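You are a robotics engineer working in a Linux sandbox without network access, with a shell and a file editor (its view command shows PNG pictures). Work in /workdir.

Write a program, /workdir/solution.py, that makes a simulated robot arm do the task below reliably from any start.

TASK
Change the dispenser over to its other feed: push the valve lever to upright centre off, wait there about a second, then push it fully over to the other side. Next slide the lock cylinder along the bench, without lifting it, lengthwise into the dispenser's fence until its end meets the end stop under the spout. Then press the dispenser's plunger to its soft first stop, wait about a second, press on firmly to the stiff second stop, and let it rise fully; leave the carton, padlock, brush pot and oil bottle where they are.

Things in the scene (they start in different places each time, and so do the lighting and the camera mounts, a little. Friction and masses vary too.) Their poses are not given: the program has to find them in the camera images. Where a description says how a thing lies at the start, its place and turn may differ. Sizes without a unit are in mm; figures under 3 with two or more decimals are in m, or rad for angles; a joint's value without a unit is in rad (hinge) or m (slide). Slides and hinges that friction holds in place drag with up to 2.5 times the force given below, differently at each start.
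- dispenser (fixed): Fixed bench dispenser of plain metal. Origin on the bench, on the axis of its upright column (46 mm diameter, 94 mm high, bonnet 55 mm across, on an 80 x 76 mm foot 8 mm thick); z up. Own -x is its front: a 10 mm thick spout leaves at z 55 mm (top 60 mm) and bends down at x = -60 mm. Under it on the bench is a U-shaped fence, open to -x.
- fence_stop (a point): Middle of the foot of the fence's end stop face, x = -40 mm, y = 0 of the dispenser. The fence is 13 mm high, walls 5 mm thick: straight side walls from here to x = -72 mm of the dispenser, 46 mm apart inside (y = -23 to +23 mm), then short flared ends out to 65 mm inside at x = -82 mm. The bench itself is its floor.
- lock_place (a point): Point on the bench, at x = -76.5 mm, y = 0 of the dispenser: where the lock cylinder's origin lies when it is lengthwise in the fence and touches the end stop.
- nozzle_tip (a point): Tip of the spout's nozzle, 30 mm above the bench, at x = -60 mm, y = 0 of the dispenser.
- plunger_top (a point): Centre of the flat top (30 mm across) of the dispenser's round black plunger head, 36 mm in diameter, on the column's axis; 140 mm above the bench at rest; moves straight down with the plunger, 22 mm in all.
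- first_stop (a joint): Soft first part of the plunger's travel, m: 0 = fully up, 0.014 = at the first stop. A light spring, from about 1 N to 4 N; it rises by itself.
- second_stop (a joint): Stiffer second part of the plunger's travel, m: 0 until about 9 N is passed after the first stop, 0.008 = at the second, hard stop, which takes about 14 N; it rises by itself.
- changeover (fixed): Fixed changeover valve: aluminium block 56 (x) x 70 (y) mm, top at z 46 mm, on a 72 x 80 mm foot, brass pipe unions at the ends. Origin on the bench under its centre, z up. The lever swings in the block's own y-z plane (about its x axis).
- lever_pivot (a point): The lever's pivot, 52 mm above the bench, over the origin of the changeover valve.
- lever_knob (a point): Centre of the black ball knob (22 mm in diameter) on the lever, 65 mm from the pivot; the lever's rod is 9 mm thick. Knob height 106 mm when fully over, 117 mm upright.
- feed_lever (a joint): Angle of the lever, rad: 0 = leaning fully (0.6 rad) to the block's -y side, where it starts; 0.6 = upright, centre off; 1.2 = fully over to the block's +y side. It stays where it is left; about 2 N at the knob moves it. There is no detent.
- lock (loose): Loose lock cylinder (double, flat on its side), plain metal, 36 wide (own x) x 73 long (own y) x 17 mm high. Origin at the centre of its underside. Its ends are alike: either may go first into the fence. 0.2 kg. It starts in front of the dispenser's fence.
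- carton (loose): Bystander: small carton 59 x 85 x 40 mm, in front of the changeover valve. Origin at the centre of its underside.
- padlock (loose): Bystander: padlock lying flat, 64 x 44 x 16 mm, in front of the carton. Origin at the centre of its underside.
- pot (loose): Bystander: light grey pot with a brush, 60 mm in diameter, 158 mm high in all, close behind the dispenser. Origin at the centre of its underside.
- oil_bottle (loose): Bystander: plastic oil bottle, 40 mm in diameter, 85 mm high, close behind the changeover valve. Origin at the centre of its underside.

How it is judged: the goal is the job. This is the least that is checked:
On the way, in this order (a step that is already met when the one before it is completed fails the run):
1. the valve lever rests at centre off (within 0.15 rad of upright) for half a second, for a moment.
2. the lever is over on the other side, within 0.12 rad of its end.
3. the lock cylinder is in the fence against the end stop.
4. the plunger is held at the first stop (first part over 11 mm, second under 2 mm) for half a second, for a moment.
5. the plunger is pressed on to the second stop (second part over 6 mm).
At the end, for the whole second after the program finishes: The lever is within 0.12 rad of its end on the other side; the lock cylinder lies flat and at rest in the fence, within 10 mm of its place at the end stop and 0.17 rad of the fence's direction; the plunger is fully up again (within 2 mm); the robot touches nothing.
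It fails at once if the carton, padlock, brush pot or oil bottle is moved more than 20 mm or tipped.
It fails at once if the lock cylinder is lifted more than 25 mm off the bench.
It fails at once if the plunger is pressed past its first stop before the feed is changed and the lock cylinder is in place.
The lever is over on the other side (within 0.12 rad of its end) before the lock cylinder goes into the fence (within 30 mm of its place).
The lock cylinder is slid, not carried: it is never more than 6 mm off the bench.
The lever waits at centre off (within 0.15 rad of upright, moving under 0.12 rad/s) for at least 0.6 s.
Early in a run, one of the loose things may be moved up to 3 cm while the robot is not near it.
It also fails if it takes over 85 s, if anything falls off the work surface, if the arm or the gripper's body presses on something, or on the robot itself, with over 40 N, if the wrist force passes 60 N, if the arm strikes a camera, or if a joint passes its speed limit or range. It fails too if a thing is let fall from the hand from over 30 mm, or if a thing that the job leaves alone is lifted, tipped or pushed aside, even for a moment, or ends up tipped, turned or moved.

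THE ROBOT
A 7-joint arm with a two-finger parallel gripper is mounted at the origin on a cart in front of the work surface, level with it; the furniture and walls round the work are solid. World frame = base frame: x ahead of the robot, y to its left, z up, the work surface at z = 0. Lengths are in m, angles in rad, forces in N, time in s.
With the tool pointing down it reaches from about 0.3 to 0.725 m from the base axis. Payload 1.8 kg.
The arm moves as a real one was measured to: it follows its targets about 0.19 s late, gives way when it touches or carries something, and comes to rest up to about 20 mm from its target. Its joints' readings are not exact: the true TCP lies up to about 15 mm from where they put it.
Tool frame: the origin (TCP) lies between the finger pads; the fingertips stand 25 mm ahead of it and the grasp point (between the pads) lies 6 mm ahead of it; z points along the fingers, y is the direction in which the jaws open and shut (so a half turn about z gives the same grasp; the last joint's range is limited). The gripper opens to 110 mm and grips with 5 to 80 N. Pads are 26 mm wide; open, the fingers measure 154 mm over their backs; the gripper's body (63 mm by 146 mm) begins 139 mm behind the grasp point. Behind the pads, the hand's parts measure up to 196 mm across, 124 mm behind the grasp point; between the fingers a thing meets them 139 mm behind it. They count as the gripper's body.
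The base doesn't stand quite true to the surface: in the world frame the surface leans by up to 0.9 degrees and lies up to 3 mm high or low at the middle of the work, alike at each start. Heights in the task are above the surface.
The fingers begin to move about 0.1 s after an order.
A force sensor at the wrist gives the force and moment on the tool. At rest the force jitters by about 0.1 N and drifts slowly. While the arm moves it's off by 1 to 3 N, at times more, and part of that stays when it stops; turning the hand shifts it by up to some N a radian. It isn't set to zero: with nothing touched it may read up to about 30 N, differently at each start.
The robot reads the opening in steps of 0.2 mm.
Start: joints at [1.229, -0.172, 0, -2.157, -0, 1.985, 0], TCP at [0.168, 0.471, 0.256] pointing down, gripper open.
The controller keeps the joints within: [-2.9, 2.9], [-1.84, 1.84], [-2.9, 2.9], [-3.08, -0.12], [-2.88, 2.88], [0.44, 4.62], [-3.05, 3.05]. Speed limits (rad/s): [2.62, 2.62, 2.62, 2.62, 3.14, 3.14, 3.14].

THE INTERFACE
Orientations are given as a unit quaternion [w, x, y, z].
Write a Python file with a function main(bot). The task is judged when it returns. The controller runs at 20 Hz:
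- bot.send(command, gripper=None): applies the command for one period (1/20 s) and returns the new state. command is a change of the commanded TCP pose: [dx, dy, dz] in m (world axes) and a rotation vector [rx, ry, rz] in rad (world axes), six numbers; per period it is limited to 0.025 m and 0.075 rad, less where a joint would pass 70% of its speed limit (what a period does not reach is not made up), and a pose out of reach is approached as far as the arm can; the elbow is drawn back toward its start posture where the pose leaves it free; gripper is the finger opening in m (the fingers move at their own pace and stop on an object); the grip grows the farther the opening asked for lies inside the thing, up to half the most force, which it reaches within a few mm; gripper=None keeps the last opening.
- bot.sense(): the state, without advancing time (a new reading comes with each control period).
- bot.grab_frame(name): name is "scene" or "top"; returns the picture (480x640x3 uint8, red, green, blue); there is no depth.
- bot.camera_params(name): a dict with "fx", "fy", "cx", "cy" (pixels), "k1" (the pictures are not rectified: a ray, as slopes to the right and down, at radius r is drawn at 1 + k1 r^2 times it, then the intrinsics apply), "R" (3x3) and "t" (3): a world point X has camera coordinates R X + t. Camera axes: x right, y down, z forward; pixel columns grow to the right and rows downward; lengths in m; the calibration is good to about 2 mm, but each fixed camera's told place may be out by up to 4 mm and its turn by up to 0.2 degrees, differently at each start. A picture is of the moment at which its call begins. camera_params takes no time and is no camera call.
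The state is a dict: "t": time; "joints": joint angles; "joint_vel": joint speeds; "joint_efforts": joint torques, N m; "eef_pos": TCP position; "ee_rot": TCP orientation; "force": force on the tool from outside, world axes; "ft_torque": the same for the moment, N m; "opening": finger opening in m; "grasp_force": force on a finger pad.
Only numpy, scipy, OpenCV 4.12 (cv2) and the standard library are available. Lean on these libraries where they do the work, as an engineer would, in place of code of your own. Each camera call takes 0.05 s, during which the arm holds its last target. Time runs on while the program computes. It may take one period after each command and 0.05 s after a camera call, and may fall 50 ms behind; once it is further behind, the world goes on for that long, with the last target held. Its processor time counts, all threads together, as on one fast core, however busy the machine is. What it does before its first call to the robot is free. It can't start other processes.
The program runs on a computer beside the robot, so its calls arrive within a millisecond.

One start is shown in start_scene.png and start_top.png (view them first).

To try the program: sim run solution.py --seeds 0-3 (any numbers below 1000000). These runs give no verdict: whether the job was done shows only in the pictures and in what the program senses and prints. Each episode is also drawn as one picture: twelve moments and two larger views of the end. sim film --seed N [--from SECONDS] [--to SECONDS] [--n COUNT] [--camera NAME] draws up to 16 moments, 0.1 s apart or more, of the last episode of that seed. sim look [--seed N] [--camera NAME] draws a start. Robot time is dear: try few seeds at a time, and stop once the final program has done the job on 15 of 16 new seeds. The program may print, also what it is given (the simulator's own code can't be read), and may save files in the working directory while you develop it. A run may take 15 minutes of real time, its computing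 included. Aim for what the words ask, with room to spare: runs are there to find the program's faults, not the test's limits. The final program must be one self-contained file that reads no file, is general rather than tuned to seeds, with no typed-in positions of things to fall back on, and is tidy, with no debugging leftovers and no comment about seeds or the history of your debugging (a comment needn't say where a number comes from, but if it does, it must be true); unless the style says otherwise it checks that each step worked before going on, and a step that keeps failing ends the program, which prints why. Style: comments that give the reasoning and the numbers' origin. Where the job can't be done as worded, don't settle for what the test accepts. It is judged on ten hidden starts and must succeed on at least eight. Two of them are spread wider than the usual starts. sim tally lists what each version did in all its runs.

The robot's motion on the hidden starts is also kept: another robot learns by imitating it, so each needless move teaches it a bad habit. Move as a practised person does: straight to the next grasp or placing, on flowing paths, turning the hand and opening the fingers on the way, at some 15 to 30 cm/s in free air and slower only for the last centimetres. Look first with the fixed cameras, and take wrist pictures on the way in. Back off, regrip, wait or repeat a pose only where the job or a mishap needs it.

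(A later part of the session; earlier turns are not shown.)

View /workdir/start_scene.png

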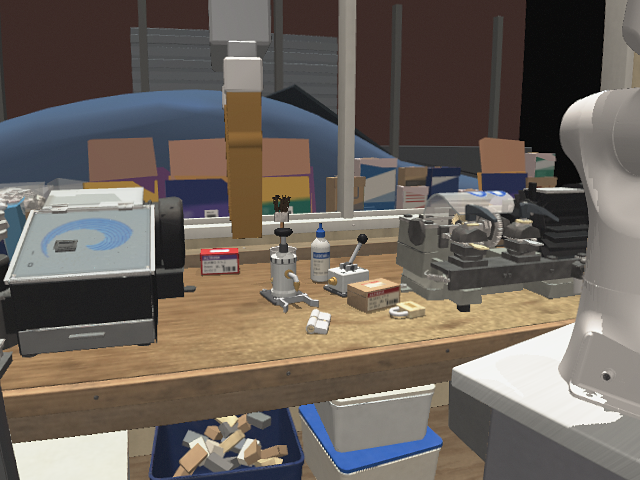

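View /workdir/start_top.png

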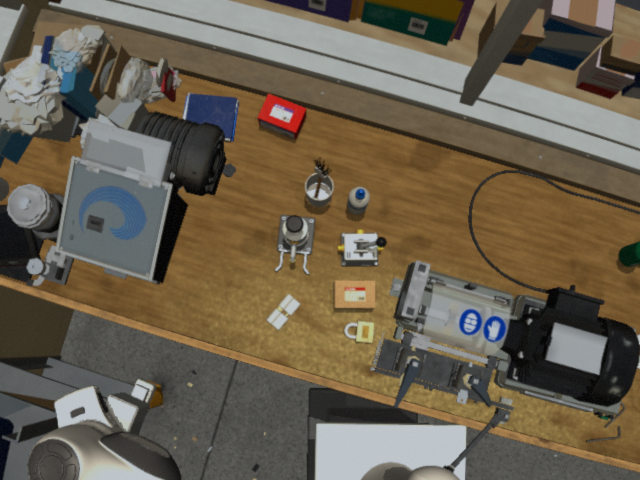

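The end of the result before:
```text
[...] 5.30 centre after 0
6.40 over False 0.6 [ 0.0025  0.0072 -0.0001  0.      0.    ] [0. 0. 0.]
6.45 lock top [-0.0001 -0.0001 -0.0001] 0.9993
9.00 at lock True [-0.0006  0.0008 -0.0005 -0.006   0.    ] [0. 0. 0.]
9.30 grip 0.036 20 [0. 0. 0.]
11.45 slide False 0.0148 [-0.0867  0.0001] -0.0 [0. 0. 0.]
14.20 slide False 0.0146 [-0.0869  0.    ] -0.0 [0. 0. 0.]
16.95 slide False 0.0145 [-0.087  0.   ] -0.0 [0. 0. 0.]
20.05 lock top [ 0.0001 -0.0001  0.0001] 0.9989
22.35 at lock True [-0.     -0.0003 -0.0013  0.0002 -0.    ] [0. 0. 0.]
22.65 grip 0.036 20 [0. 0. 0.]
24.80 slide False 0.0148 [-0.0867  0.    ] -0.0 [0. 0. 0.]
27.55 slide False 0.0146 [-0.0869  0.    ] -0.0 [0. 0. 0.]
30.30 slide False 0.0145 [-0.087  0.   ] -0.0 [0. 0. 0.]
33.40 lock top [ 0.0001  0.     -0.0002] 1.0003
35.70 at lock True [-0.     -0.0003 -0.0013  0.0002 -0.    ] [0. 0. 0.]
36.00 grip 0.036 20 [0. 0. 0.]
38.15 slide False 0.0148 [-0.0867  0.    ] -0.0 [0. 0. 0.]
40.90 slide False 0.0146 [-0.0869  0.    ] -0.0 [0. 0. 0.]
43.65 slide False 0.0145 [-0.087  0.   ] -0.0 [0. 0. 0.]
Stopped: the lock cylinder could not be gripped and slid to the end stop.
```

```bash
cd /workdir; sim run dev.py --seeds 3-3
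```

```text
seed 3: ran (50.05 s, 2.3 s of it while the program computed)
  peaks (forces smoothed over 0.04 s; joint_speed as a share of its limit): {'wrist_N': 10.21, 'joint_speed': 0.45}
  printed:
    1.73 [ 0.5844  0.2003 -0.0663] [ 0.4984  0.0565 -0.3483] [0.4247 0.2119 0.083 ] -0.59
    3.33 hand side [ -4.0227  -3.0497  -4.1907  -2.2512   8.1408 -14.0037] 0.811 0.6709
    3.58 hand top [ -3.5662  -3.5956  -4.15    -5.3332  10.4294 -14.6988] 1.0 0.7921
    3.83 hand side [ -2.9627  -2.7706  -4.366   -4.2439   9.3235 -18.6283] 0.9204 0.6652
    4.08 hand top [ -2.9598  -2.8307  -4.3536  -3.7365   9.3619 -18.7839] 0.9792 0.7876
    4.33 hand side [ -2.8073  -2.0209  -5.0245  -2.4865   9.5848 -20.954 ] 0.9596 0.6854
    4.58 hand top [ -2.8657  -2.1566  -5.02    -1.9124   9.5582 -20.993 ] 0.9792 0.7067
    6.28 black 73 0.638
    6.28 centre 0.03 [ 0.0025 -0.     -0.0002  0.0005  0.0103] [-0.6983 -3.3135 -0.4957]
    7.28 black 73 0.6304
    7.28 centre after 0.03
    8.58 black 132 0.7255
    8.58 over True 0.62 [ 0.0026  0.001   0.0012 -0.0062  0.0195] [-0.3641 -9.4792  1.8738]
    8.63 lock top [-0.02   -0.0446  0.3408] 0.227
    8.68 lock side [ 0.0002  0.0001 -0.0264] 0.9043
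    9.63 hand side [ -3.1308  -1.969   -1.9508  -0.6944   8.4055 -16.9824] 0.9375 0.7558
    9.88 hand top [ -3.3885  -1.8041  -2.0012  -1.0363   8.8771 -16.7416] 0.9792 0.6749
    10.13 hand side [ -4.2399  -1.9976  -2.2517  -0.7584  10.2094 -19.4645] 0.9627 0.7348
    10.38 hand top [ -3.9961  -2.126   -2.2363  -0.8886  10.8007 -19.2172] 0.9792 0.8525
    10.63 hand side [ -5.146   -3.0172  -3.2211  -1.6841  12.7614 -20.5583] 0.9556 0.7289
    10.88 hand top [ -4.8831  -3.1368  -3.2217  -1.6439  13.2377 -20.3928] 1.0 0.9145
    11.58 at lock True [-0.0044  0.0012 -0.002  -0.0212  0.0093] [-0.2907 -0.4397 -0.0046]
    11.93 grip 0.0317 39.9413 [ 0.2388 -1.0066  0.0932]
    14.08 slide False 0.0016 [-0.0999  0.0026] -0.0009 [-7.1753 -0.7144  4.5746]
    16.83 slide False 0.0016 [-0.0999  0.0026] -0.0004 [-7.3441 -0.2653  4.2599]
    19.58 slide False 0.0016 [-0.0999  0.0025] -0.0004 [-7.3272 -0.0111  4.1434]
    23.32 lock top [ 0.0462 -0.0008 -0.13  ] 1.0057
    23.67 hand side [ -5.7942  -1.7797  -3.6011  -2.364   13.8578 -20.5349] 0.9403 0.8467
    23.92 hand top [ -5.2532  -1.977   -3.5303  -1.8055  15.3756 -20.5913] 0.9792 0.6545
    24.17 hand side [ -5.396   -1.768   -3.2285  -1.1069  15.5598 -20.7017] 0.957 0.816
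    24.42 hand top [ -5.4589  -1.7823  -3.2513  -0.8812  15.4406 -20.6848] 1.0 0.8346
    24.67 hand side [ -6.3811  -2.249   -3.5379  -0.8262  17.0074 -21.2   ] 0.9143 0.7909
    24.92 hand top [ -6.2896  -2.3542  -3.5416  -0.6311  17.0364 -21.2491] 1.0 0.9251
    25.62 at lock True [ 0.0008 -0.0029 -0.0019  0.0108  0.0028] [ 0.4479 -0.7498 -0.2318]
    25.97 grip 0.0317 40.0373 [ 0.2098 -0.987   0.3485]
    27.97 slide False 0.0032 [-0.0983  0.0039] 0.0012 [-5.8245 -0.3732  4.268 ]
    30.72 slide False 0.0032 [-0.0983  0.0041] 0.0029 [-5.9734 -0.9556  4.0532]
    33.47 slide False 0.0031 [-0.0984  0.0042] 0.0028 [-5.6318 -1.4595  4.1534]
    37.02 lock top [-0.0054  0.0039 -0.0476] 1.0015
    37.37 hand side [ -6.9038  -1.4981  -3.6565  -1.5923  17.3366 -21.6334] 0.9453 0.8271
    37.62 hand top [ -6.5917  -1.6191  -3.6226  -1.3038  18.2412 -21.6541] 0.9375 0.7352
    37.87 hand side [ -6.2728  -1.4073  -3.3049  -0.7091  17.4477 -21.259 ] 0.9409 0.8108
    38.12 hand top [ -6.2414  -1.4758  -3.3156  -0.3968  17.4306 -21.3032] 1.0 0.856
    38.37 hand side [ -7.1094  -1.9008  -3.5852  -0.5058  18.947  -21.9089] 0.9318 0.7689
    38.62 hand top [ -6.9627  -2.068   -3.5888  -0.2154  18.9551 -21.9905] 1.0 0.9104
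    39.32 at lock True [ 0.001  -0.0027 -0.0018  0.008   0.0026] [ 0.2788 -0.6996 -0.3074]
    39.67 grip 0.0317 40.0301 [-0.3339 -1.0356  0.5675]
    41.62 slide False 0.0032 [-0.0983  0.0039] 0.0049 [-6.1544  0.4495  4.0491]
    44.37 slide False 0.0032 [-0.0983  0.004 ] 0.0045 [-5.8253 -0.6985  4.2071]
    47.12 slide False 0.0031 [-0.0984  0.0041] 0.003 [-5.5766 -0.9393  3.942 ]
    Stopped: the lock cylinder could not be gripped and slid to the end stop.
    FILE runs/19937540.pkl
seed 3 drawn, picture: /workdir/pics/film_18_3.png
1 run
```

```bash
cd /workdir; cat > show.py <<'E'
from u import *; import sys, solution as S
from scipy.spatial.transform import Rotation as Ro
np.set_printoptions(precision=1,suppress=True,linewidth=220,floatmode='fixed',formatter={'float':lambda x:'%6.1f'%x})
cams,log,pics,b=pickle.load(open(sys.argv[1],'rb')); t0,t1,k=float(sys.argv[2]),float(sys.argv[3]),int(sys.argv[4])
for st,c,g,tg,tr,off,z in log[::k]:
    if t0<=st['t']<=t1:
        R=Ro.from_quat(st['ee_rot'],scalar_first=True).as_matrix(); p=st['eef_pos']+.025*R[:,2]+off
        print('%5.2f'%st['t'],p*1e3,'e',(p-tg[:3])*1e3,'trim',tr[:4]*[1e3,1e3,1e3,57],'F',st['force']-z,'tilt',R[:2,2]*57,'%.1f %.0f'%(st['opening']*1e3,st['grasp_force']))
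E
python3 show.py runs/19937540.pkl 0 14.2 2; sim film --seed 3 --from 4.5 --to 14.2 --n 16 --camera scene
```

```text
 1.78 [ 167.3  470.1  229.8] e [  -0.9    1.4    0.2] trim [   0.0    0.0    0.0    0.0] F [   0.0    0.0    0.0] tilt [  -0.0   -0.1] 110.4 0
 1.88 [ 167.3  470.1  229.7] e [  -4.4    6.5    0.7] trim [   0.2   -0.2   -0.0   -0.0] F [  -0.1    0.3   -0.2] tilt [  -0.1   -0.1] 101.4 0
 1.98 [ 167.8  469.3  229.1] e [ -11.5   17.2    1.5] trim [   0.4   -0.5   -0.0    0.0] F [  -0.6    0.3    0.1] tilt [  -0.1   -0.2] 65.0 0
 2.08 [ 171.3  465.6  226.9] e [ -19.6   30.9    1.3] trim [   0.9   -1.4    0.0    0.0] F [  -1.4    1.4    0.2] tilt [  -0.2   -0.4] 24.0 0
 2.18 [ 179.6  456.4  223.5] e [ -25.6   43.0    0.5] trim [   1.9   -3.0    0.4    0.1] F [  -1.3    1.2   -0.5] tilt [  -0.5   -0.8] 10.0 0
 2.28 [ 194.2  440.3  220.2] e [ -25.4   48.4   -0.3] trim [   3.1   -4.7    1.0    0.3] F [  -0.1    1.4   -0.3] tilt [  -0.6   -1.2] 8.2 0
 2.38 [ 212.7  419.1  217.9] e [ -21.2   48.7   -0.1] trim [   4.0   -6.4    1.8    0.4] F [  -0.7    1.3    0.4] tilt [  -0.7   -1.6] 7.9 0
 2.48 [ 231.5  395.3  216.5] e [ -16.8   46.4    1.1] trim [   4.0   -8.0    2.5    0.6] F [   0.1   -0.3   -0.4] tilt [  -0.8   -1.8] 7.9 0
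 2.58 [ 248.2  370.6  215.6] e [ -14.4   43.1    2.7] trim [   3.2   -9.7    2.9    0.7] F [   0.7   -0.5   -1.2] tilt [  -0.9   -2.1] 7.9 0
 2.68 [ 262.7  346.1  214.4] e [ -14.3   40.1    4.1] trim [   2.0  -11.4    3.0    0.9] F [   0.5   -0.1   -0.9] tilt [  -1.1   -2.4] 7.9 0
 2.78 [ 275.8  322.3  212.8] e [ -15.6   37.8    4.9] trim [   0.9  -13.0    2.9    1.0] F [  -0.0   -0.7   -0.2] tilt [  -1.2   -2.8] 7.9 0
 2.88 [ 288.4  298.9  210.5] e [ -17.4   35.8    5.2] trim [   0.1  -14.5    2.6    1.1] F [  -0.4   -0.2   -0.5] tilt [  -1.3   -3.2] 7.9 0
 2.98 [ 301.2  275.5  207.7] e [ -18.9   33.9    5.0] trim [  -0.4  -15.5    2.2    1.1] F [  -0.2   -0.0   -0.4] tilt [  -1.4   -3.5] 7.9 0
 3.08 [ 314.3  252.2  204.8] e [ -20.1   32.0    4.6] trim [  -0.6  -16.2    2.0    1.2] F [  -1.6   -0.0   -0.8] tilt [  -1.5   -3.9] 7.9 0
 3.18 [ 327.6  228.9  201.9] e [ -21.2   30.2    4.2] trim [  -0.5  -16.5    1.8    1.2] F [  -0.3    0.1   -0.5] tilt [  -1.6   -4.3] 7.9 0
 3.28 [ 340.8  205.9  199.3] e [ -22.4   28.7    4.2] trim [  -0.2  -16.4    1.7    1.2] F [   0.7   -0.3   -0.5] tilt [  -1.8   -4.7] 7.9 0
 3.43 [ 356.1  171.9  194.9] e [ -28.6   26.9    3.6] trim [   0.6  -16.0    1.6    1.2] F [  -0.7    0.2    0.4] tilt [  -2.1   -5.1] 7.9 0
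 3.53 [ 365.4  150.4  192.3] e [ -33.7   26.9    3.6] trim [   2.2  -15.4    1.6    1.2] F [  -0.9    0.9   -0.4] tilt [  -2.3   -5.4] 7.9 0
 3.68 [ 383.5  118.2  189.9] e [ -37.1   26.8    4.9] trim [   3.9  -14.6    1.5    1.1] F [   0.2   -0.1    0.4] tilt [  -2.8   -5.8] 7.9 0
 3.78 [ 397.6   98.4  188.4] e [ -37.4   28.5    5.6] trim [   5.6  -14.1    1.2    1.1] F [  -0.0    0.3    0.5] tilt [  -2.9   -6.1] 7.9 0
 3.93 [ 421.5   68.6  185.0] e [ -35.1   31.1    4.9] trim [   7.2  -13.9    0.6    1.1] F [   0.2    0.7    0.6] tilt [  -3.1   -6.5] 7.9 0
 4.03 [ 437.2   48.7  182.5] e [ -31.6   30.0    5.9] trim [   8.9  -14.2    0.2    1.1] F [   0.3   -0.1   -0.1] tilt [  -3.1   -6.8] 7.9 0
 4.18 [ 460.7   14.7  178.3] e [ -16.2   11.5   18.5] trim [  10.6  -14.5   -0.1    1.0] F [   1.0   -0.5   -0.7] tilt [  -2.9   -7.5] 7.9 0
 4.28 [ 472.4   -2.8  172.1] e [  -4.8   -1.5   31.1] trim [  12.0  -13.5   -0.9    1.0] F [   1.1   -0.9    1.2] tilt [  -2.8   -7.9] 7.9 0
 4.43 [ 481.8  -16.3  152.3] e [   5.4  -12.4   28.4] trim [  12.1  -11.9   -2.3    0.9] F [   0.0   -0.9    0.5] tilt [  -2.9   -8.3] 7.9 0
 4.53 [ 484.6  -18.9  136.9] e [   8.6  -13.8   20.9] trim [  10.9  -10.2   -4.0    0.9] F [  -0.0    0.0   -0.7] tilt [  -3.1   -8.6] 7.9 0
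 4.68 [ 484.0  -18.7  116.8] e [   8.5  -12.0   12.6] trim [   9.3   -8.5   -5.1    0.9] F [   0.6    0.4   -0.3] tilt [  -3.5   -8.9] 7.9 0
 4.78 [ 483.5  -17.3  107.5] e [   8.4   -9.5   10.7] trim [   7.7   -6.9   -5.4    0.8] F [   0.5   -0.1   -0.2] tilt [  -3.4   -8.9] 7.9 0
 4.88 [ 482.1  -16.2   99.4] e [   7.2   -8.1    5.6] trim [   6.1   -5.2   -5.4    0.7] F [   0.3    1.1   -0.1] tilt [  -3.4   -8.9] 7.9 0
 4.98 [ 480.3  -15.1   93.5] e [   4.2  -10.2    0.1] trim [   4.8   -3.6   -5.3    0.6] F [   0.0    0.8   -0.7] tilt [  -3.4   -8.8] 7.9 0
 5.08 [ 478.4  -13.7   90.4] e [   0.0  -15.0   -4.6] trim [   3.9   -2.2   -5.0    0.4] F [   0.1   -0.9   -0.6] tilt [  -3.5   -8.8] 7.9 0
 5.18 [ 477.6   -9.9   89.8] e [  -2.8  -17.0   -8.8] trim [   3.4   -0.7   -4.3    0.3] F [  -0.0   -0.6   -0.1] tilt [  -3.5   -8.7] 7.9 0
 5.28 [ 478.1   -3.7   90.1] e [  -4.5  -16.7  -11.5] trim [   3.5    0.9   -3.3    0.1] F [   0.1   -5.8    0.3] tilt [  -3.4   -8.6] 7.9 3
 5.38 [ 480.3   -1.1   92.2] e [  -4.5  -20.3  -11.7] trim [   3.8    2.6   -1.8   -0.1] F [  -1.7   -4.8    0.3] tilt [  -3.2   -8.6] 7.9 2
 5.48 [ 481.7    2.6   94.6] e [  -5.2  -22.4  -10.9] trim [   4.1    4.3   -0.2   -0.2] F [  -2.4   -5.8    1.5] tilt [  -3.1   -8.7] 7.9 3
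 5.58 [ 484.0    8.5   98.4] e [  -4.1  -19.8   -7.6] trim [   4.5    5.9    1.4   -0.3] F [  -1.6   -4.6    0.2] tilt [  -3.0   -8.8] 7.9 2
 5.68 [ 486.7   16.2  102.2] e [  -2.6  -15.3   -4.3] trim [   4.9    7.6    2.6   -0.4] F [  -1.1   -3.8   -0.0] tilt [  -2.7   -8.8] 7.9 2
 5.78 [ 489.2   23.6  105.1] e [  -0.5   -9.1   -1.6] trim [   5.0    9.3    3.2   -0.5] F [  -0.7   -3.7   -1.2] tilt [  -2.4   -8.8] 7.9 2
 5.88 [ 490.8   29.1  106.2] e [   1.1   -3.7   -0.5] trim [   4.9   10.4    3.4   -0.5] F [  -0.7   -2.5   -1.1] tilt [  -2.4   -8.8] 7.9 2
 5.98 [ 491.9   31.8  106.4] e [   2.2   -0.9   -0.3] trim [   4.6   11.0    3.4   -0.6] F [  -0.6   -3.0   -0.4] tilt [  -2.3   -8.8] 7.9 2
 6.08 [ 492.3   32.8  106.4] e [   2.6    0.0   -0.2] trim [   4.2   11.1    3.5   -0.6] F [  -0.7   -3.3   -0.8] tilt [  -2.4   -8.8] 7.9 2
 6.18 [ 492.3   32.8  106.5] e [   2.6    0.1   -0.2] trim [   3.9   11.1    3.5   -0.6] F [  -0.4   -3.3   -0.4] tilt [  -2.4   -8.8] 7.9 2
 6.33 [ 492.2   32.7  106.5] e [   2.5    0.0   -0.2] trim [   3.9   11.1    3.5   -0.6] F [  -0.6   -3.3   -0.6] tilt [  -2.4   -8.8] 7.9 2
 6.43 [ 492.3   32.7  106.5] e [   2.5    0.0   -0.2] trim [   3.9   11.1    3.5   -0.6] F [  -0.5   -3.2   -0.4] tilt [  -2.4   -8.8] 7.9 2
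 6.53 [ 492.2   32.8  106.5] e [   2.5    0.0   -0.2] trim [   3.9   11.1    3.5   -0.6] F [  -0.7   -3.2   -0.1] tilt [  -2.4   -8.8] 7.9 2
 6.63 [ 492.2   32.8  106.4] e [   2.5    0.0   -0.2] trim [   3.9   11.1    3.5   -0.6] F [  -0.2   -3.0   -0.4] tilt [  -2.4   -8.8] 7.9 2
 6.73 [ 492.2   32.8  106.4] e [   2.5    0.0   -0.2] trim [   3.9   11.1    3.5   -0.6] F [  -0.3   -3.1   -0.5] tilt [  -2.4   -8.8] 7.9 2
 6.83 [ 492.2   32.8  106.4] e [   2.5    0.0   -0.2] trim [   3.9   11.1    3.5   -0.6] F [  -0.8   -3.1   -0.2] tilt [  -2.4   -8.8] 7.9 2
 6.93 [ 492.2   32.8  106.4] e [   2.5    0.0   -0.2] trim [   3.9   11.1    3.5   -0.6] F [  -0.3   -3.1   -0.1] tilt [  -2.4   -8.8] 7.9 2
 7.03 [ 492.2   32.8  106.4] e [   2.5    0.1   -0.2] trim [   3.9   11.1    3.5   -0.6] F [  -0.6   -3.3   -0.6] tilt [  -2.4   -8.8] 7.9 2
 7.13 [ 492.2   32.8  106.4] e [   2.5    0.0   -0.2] trim [   3.9   11.1    3.5   -0.6] F [  -0.6   -3.2   -0.4] tilt [  -2.4   -8.8] 7.9 2
 7.23 [ 492.2   32.8  106.4] e [   2.5    0.1   -0.2] trim [   3.9   11.1    3.5   -0.6] F [  -0.5   -3.4   -0.3] tilt [  -2.4   -8.8] 7.9 2
 7.38 [ 492.2   32.8  106.4] e [   1.3   -3.2   -0.3] trim [   3.7   11.1    3.5   -0.6] F [  -0.6   -3.2   -0.3] tilt [  -2.4   -8.8] 7.9 2
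 7.48 [ 492.3   33.3  106.6] e [  -1.0   -9.3    0.1] trim [   3.2   11.1    3.6   -0.6] F [  -0.6   -4.1   -0.8] tilt [  -2.4   -8.8] 7.9 2
 7.58 [ 493.1   35.9  107.0] e [  -2.6  -13.2    1.4] trim [   2.8   11.5    3.6   -0.6] F [  -0.2   -4.6   -1.1] tilt [  -2.3   -8.8] 7.9 2
 7.68 [ 494.8   41.0  107.1] e [  -3.2  -14.5    3.3] trim [   2.7   12.4    3.5   -0.6] F [  -0.6   -4.5   -0.7] tilt [  -2.2   -8.8] 7.9 2
 7.78 [ 497.2   47.4  106.6] e [  -3.0  -14.2    5.1] trim [   2.7   13.5    3.2   -0.5] F [  -0.2   -5.0   -0.5] tilt [  -2.1   -8.9] 7.9 2
 7.88 [ 499.7   54.1  105.2] e [  -1.6  -10.7    5.3] trim [   2.7   14.6    2.8   -0.5] F [   0.2   -4.8    0.5] tilt [  -2.1   -8.9] 7.9 2
 7.98 [ 502.0   60.0  103.3] e [  -0.4   -7.4    4.4] trim [   2.6   15.6    2.2   -0.5] F [  -0.1   -4.3    0.2] tilt [  -2.1   -9.0] 7.9 2
 8.08 [ 503.7   64.4  101.4] e [   0.3   -5.8    3.0] trim [   2.3   16.2    1.7   -0.5] F [   0.6   -4.4    0.1] tilt [  -2.1   -9.0] 7.9 2
 8.18 [ 504.9   67.7   99.9] e [   0.5   -5.3    1.6] trim [   2.0   16.5    1.3   -0.5] F [  -0.0   -6.7    1.0] tilt [  -2.2   -9.1] 7.9 3
 8.28 [ 505.0   68.1   99.4] e [  -0.4   -7.7    1.1] trim [   1.6   16.9    1.1   -0.5] F [  -0.4   -7.4    2.4] tilt [  -2.4   -9.2] 7.9 4
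 8.38 [ 505.1   68.3   99.8] e [  -0.4   -7.8    1.5] trim [   1.4   17.8    0.8   -0.5] F [  -0.7   -8.5    1.5] tilt [  -2.5   -9.2] 7.9 4
 8.48 [ 505.0   68.6   99.6] e [  -0.5   -7.5    1.3] trim [   1.5   19.2    0.5   -0.4] F [  -0.3   -9.2    1.7] tilt [  -2.6   -9.3] 7.9 5
 8.73 [ 505.0   68.8   99.5] e [  -0.3   -6.7   -0.1] trim [   1.6   20.7    0.3   -0.3] F [  -0.6  -10.1    1.9] tilt [  -2.7   -9.3] 7.9 5
 8.83 [ 504.9   68.8   99.6] e [   0.6   -4.3   -5.9] trim [   1.7   22.1    0.2   -0.3] F [  -0.6  -10.1    1.7] tilt [  -2.7   -9.3] 7.9 5
 8.93 [ 504.8   68.7  100.3] e [   2.0    0.1  -18.3] trim [   1.7   23.4    0.1   -0.2] F [   0.2   -9.5   -0.7] tilt [  -2.8   -9.4] 8.2 4
 9.03 [ 504.4   68.2  102.3] e [   3.2    2.3  -35.9] trim [   1.7   24.4    0.9   -0.1] F [   0.0   -7.2   -4.4] tilt [  -3.1   -9.5] 7.9 3
 9.13 [ 502.8   68.6  108.6] e [   3.6    0.5  -43.7] trim [   1.5   24.7    2.6   -0.0] F [  -0.8   -7.2   -3.7] tilt [  -3.5   -9.7] 7.9 3
 9.23 [ 504.2   76.4  123.7] e [   9.3    2.2  -35.0] trim [   1.2   24.0    4.2    0.0] F [   0.5   -0.0   -1.6] tilt [  -3.4   -9.1] 7.9 0
 9.33 [ 505.8   88.2  142.5] e [  17.9    4.0  -17.4] trim [   0.2   22.3    5.9   -0.0] F [   0.3   -0.6    0.8] tilt [  -2.8   -8.1] 7.9 0
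 9.43 [ 502.6   98.1  156.7] e [  23.0    2.1   -3.3] trim [  -1.5   20.6    7.6   -0.3] F [  -0.8    0.0    0.9] tilt [  -2.6   -7.2] 17.0 0
 9.53 [ 496.4  107.3  164.3] e [  25.1   -0.6    4.3] trim [  -3.2   19.0    7.7   -0.7] F [  -0.0   -0.4    1.5] tilt [  -2.7   -6.2] 50.3 0
 9.68 [ 483.7  121.5  166.9] e [  24.9   -4.2    6.9] trim [  -4.8   17.3    6.7   -1.3] F [  -0.1   -0.5    0.6] tilt [  -3.2   -4.9] 59.6 0
 9.78 [ 473.1  129.7  166.4] e [  22.6   -7.8    6.4] trim [  -6.5   15.6    5.3   -2.0] F [   0.3   -0.5    0.2] tilt [  -3.7   -4.3] 59.9 0
 9.93 [ 454.7  145.7  163.3] e [  16.7   -9.6    3.9] trim [  -8.2   14.0    4.1   -2.8] F [  -0.6   -0.8    0.1] tilt [  -4.2   -3.2] 60.1 0
10.03 [ 444.6  155.6  161.8] e [  14.2  -10.7    7.7] trim [  -9.1   12.7    3.6   -3.4] F [   0.0    0.0   -0.7] tilt [  -4.0   -2.7] 60.1 0
10.18 [ 430.6  172.5  157.0] e [  11.2   -9.5   27.7] trim [  -9.7   11.7    3.2   -4.0] F [  -0.2    0.1   -0.2] tilt [  -3.0   -1.8] 60.1 0
10.28 [ 422.1  181.9  149.2] e [  10.0  -10.5   40.0] trim [  -9.7   10.8    2.0   -4.3] F [   0.4   -1.9    2.2] tilt [  -2.2   -1.4] 60.1 0
10.43 [ 409.4  196.2  122.6] e [   6.9   -9.8   45.5] trim [  -9.7   10.0    0.3   -4.3] F [  -1.2   -0.5   -1.1] tilt [  -1.1   -1.1] 60.1 0
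10.53 [ 400.1  203.5  102.3] e [   0.0   -5.9   48.5] trim [  -9.1    9.5   -1.4   -4.1] F [  -0.2   -0.7    1.1] tilt [  -0.8   -1.0] 60.1 0
10.68 [ 390.0  213.4   66.4] e [  -9.8    3.5   36.5] trim [  -8.1    9.3   -3.0   -3.8] F [  -1.1   -0.1   -1.5] tilt [  -0.3   -0.6] 60.1 0
10.78 [ 385.5  215.0   44.7] e [ -14.3    5.2   22.5] trim [  -6.4    8.5   -4.7   -3.3] F [  -1.2    0.1   -1.4] tilt [  -0.6   -0.4] 60.1 0
10.93 [ 385.2  216.6   21.2] e [ -14.6    6.7    7.9] trim [  -4.8    7.4   -6.2   -2.7] F [   0.3   -0.7   -0.9] tilt [  -0.9   -0.2] 60.1 0
11.03 [ 385.8  216.4   11.8] e [ -14.0    6.6    4.5] trim [  -3.1    6.0   -5.9   -2.1] F [  -0.2   -0.5   -0.6] tilt [  -1.0   -0.1] 60.1 0
11.13 [ 387.4  215.6    5.5] e [ -12.4    5.8    2.1] trim [  -1.4    4.8   -5.1   -1.4] F [   0.4   -0.4   -0.8] tilt [  -0.9   -0.1] 60.1 0
11.23 [ 388.8  214.2    1.1] e [ -11.0    4.4   -1.9] trim [   0.2    3.7   -4.3   -0.9] F [  -0.2   -0.8   -0.2] tilt [  -0.8   -0.1] 60.1 0
11.33 [ 389.9  212.8   -1.1] e [  -9.9    2.9   -4.1] trim [   1.9    2.9   -3.6   -0.3] F [  -1.6    0.3    3.2] tilt [  -0.8   -0.2] 59.9 2
11.43 [ 391.6  212.5   -0.5] e [  -8.2    2.6   -3.5] trim [   3.6    2.3   -2.8    0.2] F [  -0.4   -0.3    0.5] tilt [  -0.7   -0.1] 60.1 0
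11.53 [ 394.1  211.6    0.5] e [  -5.7    1.8   -2.5] trim [   5.1    1.8   -2.1    0.5] F [  -0.3   -0.4   -0.1] tilt [  -0.6   -0.0] 60.1 0
11.63 [ 396.6  210.6    1.4] e [  -3.2    0.7   -1.6] trim [   6.1    1.5   -1.7    0.8] F [   0.1   -0.9    0.0] tilt [  -0.5    0.0] 60.1 0
11.73 [ 398.7  209.7    2.1] e [  -1.1   -0.1   -0.9] trim [   6.1    1.5   -1.7    0.8] F [   0.3   -0.5   -0.4] tilt [  -0.3    0.1] 52.0 0
11.83 [ 399.9  209.3    2.5] e [   0.1   -0.6   -0.5] trim [   6.1    1.5   -1.7    0.8] F [   0.1   -0.9   -0.4] tilt [  -0.3    0.1] 38.9 0
11.93 [ 400.3  209.3    2.5] e [   0.5   -0.6   -0.5] trim [   6.1    1.5   -1.7    0.8] F [   0.2   -1.0    0.1] tilt [  -0.3    0.1] 31.7 40
12.03 [ 400.3  209.3    2.5] e [  -1.5   -0.6   -0.5] trim [   6.1    1.6   -2.3    0.8] F [   0.0   -0.9    0.1] tilt [  -0.3    0.1] 31.7 40
12.13 [ 400.6  209.3    2.5] e [  -7.0   -0.9   -0.5] trim [   6.0    1.7   -2.8    0.9] F [  -0.5   -0.4    0.4] tilt [  -0.2    0.1] 31.7 40
12.23 [ 402.7  209.2    2.6] e [ -12.1   -1.3   -0.4] trim [   6.1    1.8   -3.3    0.8] F [  -1.1   -1.0    0.5] tilt [  -0.2    0.1] 31.7 40
12.33 [ 407.8  209.2    2.6] e [ -15.3   -1.4   -0.4] trim [   6.7    2.0   -3.8    0.6] F [  -0.7   -1.0    0.6] tilt [  -0.0    0.2] 31.7 40
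12.43 [ 415.7  209.7    2.7] e [ -17.7   -0.7   -0.3] trim [   7.5    2.3   -4.3    0.2] F [  -1.0   -0.6    0.5] tilt [   0.2    0.3] 31.7 40
12.53 [ 425.9  210.4    2.8] e [ -18.5    0.8   -0.2] trim [   8.2    2.4   -4.8   -0.2] F [  -1.0   -1.2    1.6] tilt [   0.5    0.5] 31.7 40
12.63 [ 437.6  211.1    3.0] e [ -17.7    2.2   -0.0] trim [   8.8    2.4   -5.1   -0.6] F [  -0.5   -0.8    1.9] tilt [   0.8    0.6] 31.7 40
12.73 [ 449.4  211.1    3.1] e [ -16.8    3.0    0.1] trim [   9.2    2.1   -5.3   -0.7] F [  -0.4   -0.3    1.9] tilt [   0.9    0.7] 31.7 40
12.83 [ 461.0  211.1    3.2] e [ -12.1    3.3    0.2] trim [   9.2    2.1   -5.5   -0.7] F [  -0.7   -1.2    2.2] tilt [   1.0    0.6] 31.7 40
12.93 [ 471.5  211.1    3.3] e [  -4.6    3.6    0.3] trim [   9.2    2.1   -5.6   -0.7] F [   0.2   -0.2    3.2] tilt [   1.0    0.6] 31.7 40
13.03 [ 478.8  211.2    3.3] e [  -0.3    3.9    0.3] trim [   9.2    2.1   -5.5   -0.5] F [  -0.8   -1.8    5.3] tilt [   1.0    0.5] 31.7 40
13.13 [ 482.8  210.9    3.4] e [   0.7    3.7    0.4] trim [   9.2    2.1   -5.2   -0.3] F [  -1.1   -1.9    4.8] tilt [   0.9    0.5] 31.7 40
13.23 [ 484.3  210.6    3.4] e [  -0.8    3.7    0.4] trim [   9.2    2.1   -5.0   -0.1] F [  -2.7   -1.6    4.2] tilt [   0.7    0.3] 31.7 40
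13.33 [ 484.3  210.5    3.4] e [  -3.7    3.8    0.4] trim [   9.2    2.1   -4.6    0.1] F [  -3.7   -1.5    4.4] tilt [   0.4    0.2] 31.7 40
13.43 [ 484.5  210.3    3.4] e [  -6.6    3.8    0.4] trim [   9.2    2.1   -4.3    0.4] F [  -3.9   -1.5    4.5] tilt [   0.2    0.1] 31.7 40
13.53 [ 484.6  210.1    3.4] e [  -9.5    3.8    0.4] trim [   9.2    2.1   -3.9    0.5] F [  -5.4   -1.2    4.8] tilt [  -0.1    0.0] 31.7 40
13.63 [ 484.8  209.8    3.4] e [ -12.0    3.7    0.4] trim [   9.2    2.1   -3.6    0.6] F [  -6.2   -0.7    5.1] tilt [  -0.3   -0.1] 31.7 40
13.73 [ 484.9  209.6    3.4] e [ -12.3    3.5    0.4] trim [   9.2    2.1   -3.1    0.7] F [  -7.2   -0.9    5.7] tilt [  -0.6   -0.2] 31.7 40
13.83 [ 484.9  209.6    3.4] e [ -12.2    3.5    0.4] trim [   9.2    2.1   -2.6    0.7] F [  -7.1   -0.7    5.6] tilt [  -0.8   -0.3] 31.5 40
13.93 [ 484.9  209.6    3.4] e [ -12.2    3.5    0.4] trim [   9.2    2.1   -2.1    0.8] F [  -7.3   -0.9    5.1] tilt [  -0.9   -0.3] 31.5 40
14.03 [ 484.9  209.6    3.4] e [ -12.2    3.4    0.4] trim [   9.2    2.1   -1.7    0.8] F [  -7.4   -1.0    4.9] tilt [  -0.9   -0.4] 31.5 40
14.13 [ 484.9  209.6    3.4] e [ -11.3    3.4    0.4] trim [   9.2    2.1   -1.4    0.8] F [  -7.1   -0.8    4.5] tilt [  -0.9   -0.4] 31.5 40
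picture: /workdir/pics/part_0_3.png
```

View /workdir/pics/part_0_3.png

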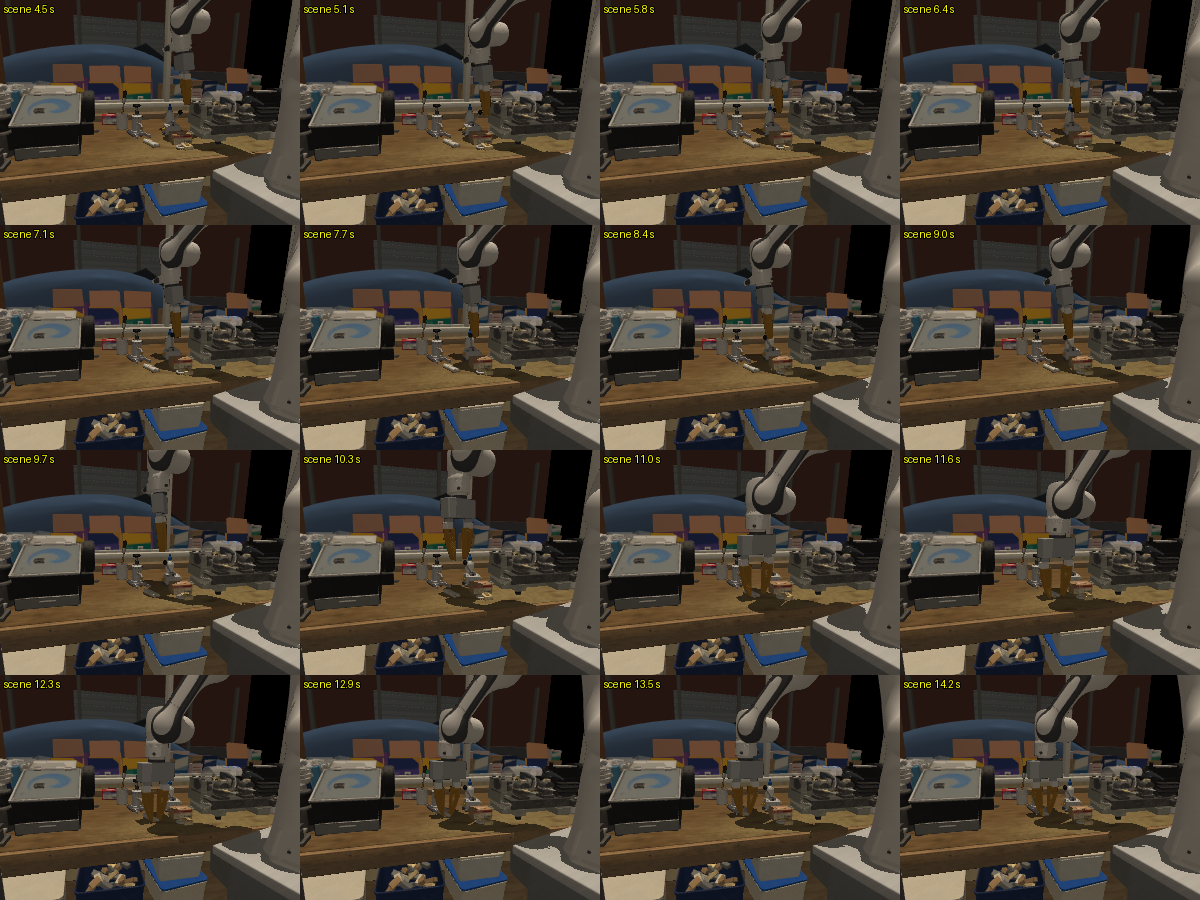

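```bash
cd /workdir; cat > ident.py <<'E'
from u import *
from scipy.spatial.transform import Rotation as Ro
from scipy.optimize import least_squares
np.set_printoptions(precision=4,suppress=True,linewidth=200)
DH=[(0,.333,0),(0,0,-np.pi/2),(0,.316,np.pi/2),(.0825,0,np.pi/2),(-.0825,.384,-np.pi/2),(0,0,np.pi/2),(.088,0,np.pi/2)]
def fk(q,L=.107):
    T=np.eye(4); Z=[];O=[]
    for (a,d,al),t in zip(DH,q):
        c,s,ca,sa=np.cos(t),np.sin(t),np.cos(al),np.sin(al)
        T=T@np.array([[c,-s,0,a],[s*ca,c*ca,-sa,-d*sa],[s*sa,c*sa,ca,d*ca],[0,0,0,1]]); Z.append(T[:3,2]);O.append(T[:3,3])
    p=T[:3,3]+L*T[:3,2]; Z=np.array(Z)
    return p,T[:3,:3],np.vstack([np.cross(Z,p-np.array(O)).T,Z.T])
if __name__=='__main__':
  cams,log,pics=pickle.load(open('p2_913.pkl','rb'))
  s=log[100][0]; p,R,J=fk(s['joints']); print(R.T@(s['eef_pos']-p),R.T@Ro.from_quat(s['ee_rot'],scalar_first=True).as_matrix())
  segs=[]
  A=[(s['t'],s['eef_pos'],p) for s,p,q in log]; segs.append(A)
  cams,log,pics,b=pickle.load(open('runs/19937540.pkl','rb'))
  c=pics[0][1]['eef_pos'].copy(); B=[]
  for st,cm,*_ in log: c=c+cm[:3]; B.append((st['t'],st['eef_pos'],c))
  for a,b in((0,5.2),(9.3,11.3),(20.6,25.2),(34.3,39)): segs.append([x for x in B if a<=x[0]<=b])
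  def pol(P): return np.c_[np.hypot(P[:,0],P[:,1]),.5*np.arctan2(P[:,1],P[:,0]),P[:,2]]
  D=[]
  for S in segs:
    t=np.array([x[0] for x in S]); D.append((t,pol(np.array([x[1] for x in S])),pol(np.array([x[2] for x in S]))))
  def sim(par,t,x,u):
    m,b,f,d,bias=par; dt=.005; T=np.arange(t[0],t[-1]+dt,dt)
    U=np.interp(T-d,t,u); X=np.zeros(len(T)); p=x[0]; v=(x[1]-x[0])/(t[1]-t[0])
    for i,ui in enumerate(U):
        X[i]=p; F=ui-p+bias; vn=(v+dt*F/m)/(1+dt*b/m); k=dt*f/m/(1+dt*b/m); v=np.sign(vn)*max(abs(vn)-k,0) if abs(vn)>k*1.0 else 0; p+=v*dt
    return np.interp(t,T,X)
  for ax in range(3):
    r=least_squares(lambda p:np.concatenate([sim(p,t,x[:,ax],u[:,ax])-x[:,ax] for t,x,u in D]),[.01,.15,.003,.03,0],bounds=([.001,0,0,-.05,-.02],[.1,1,.02,.2,.02]),x_scale=[.01,.1,.003,.03,.003],diff_step=1e-2)
    print(ax,r.x,np.sqrt(np.mean(r.fun**2)))
E
python3 ident.py
```

```text
[-0.     -0.      0.2163] [[ 1.  0. -0.]
 [-0.  1. -0.]
 [ 0.  0.  1.]]
0 [ 0.0407  0.2341  0.0041 -0.05    0.0003] 0.0035331243780801582
1 [ 0.0094  0.1045  0.0023  0.0806 -0.0009] 0.0018798673052747184
2 [ 0.0138  0.1362  0.0016  0.0595 -0.0026] 0.00212358867944812
```

```bash
cd /workdir; cat > ident2.py <<'E'
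from ident import *
from scipy.signal import savgol_filter
cams,log,pics=pickle.load(open('p2_913.pkl','rb'))
segs=[[(s,p,Ro.from_quat(q,scalar_first=True)) for s,p,q in log]]
cams,log,pics,b=pickle.load(open('runs/19937540.pkl','rb'))
c=pics[0][1]['eef_pos'].copy(); R=Ro.from_quat(pics[0][1]['ee_rot'],scalar_first=True); B=[]
for st,cm,*_ in log: c=c+cm[:3]; R=Ro.from_rotvec(cm[3:])*R; B.append((st,c,R))
for a,b in((0,5.2),(9.3,11.3),(20.6,25.2),(34.3,39)): segs.append([x for x in B if a<=x[0]['t']<=b])
X=[];Y=[];W=np.array([1,1,1,.3,.3,.3])
for S in segs:
    t=np.array([x[0]['t'] for x in S]); V=np.array([x[0]['joint_vel'] for x in S]); A=np.gradient(V,t,axis=0)
    sg=np.zeros(7); Q=np.array([x[0]['joints'] for x in S])
    for i,((s,p,R),v,a) in enumerate(zip(S,V,A)):
        if i: sg=np.clip(sg+(Q[i]-Q[i-1])/.002,-1,1)
        if i and t[i]-t[i-1]>.06: continue
        J=fk(s['joints'],.107+.2163)[2]*W[:,None]
        e=np.r_[p-s['eef_pos'],(R*Ro.from_quat(s['ee_rot'],scalar_first=True).inv()).as_rotvec()]*W
        X.append(np.hstack([J*v,J*sg,J*a,J])); Y.append(e)
X=np.vstack(X);Y=np.hstack(Y); w=np.linalg.solve(X.T@X+1e-4*np.eye(28),X.T@Y); print(w.reshape(4,7)); print((Y-X@w).reshape(-1,6).std(0))
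E
python3 ident2.py
```

```text
[[ 0.1734  0.196   0.1892  0.2066  0.3261  0.2196  0.1824]
 [ 0.0048  0.0033  0.0002  0.001  -0.0008  0.0067  0.0224]
 [ 0.015   0.0221  0.0197  0.0187 -0.002   0.0154  0.0071]
 [-0.002  -0.01    0.0046 -0.0044 -0.0015 -0.0046 -0.0215]]
[0.0045 0.0039 0.0028 0.0034 0.0035 0.0112]
```

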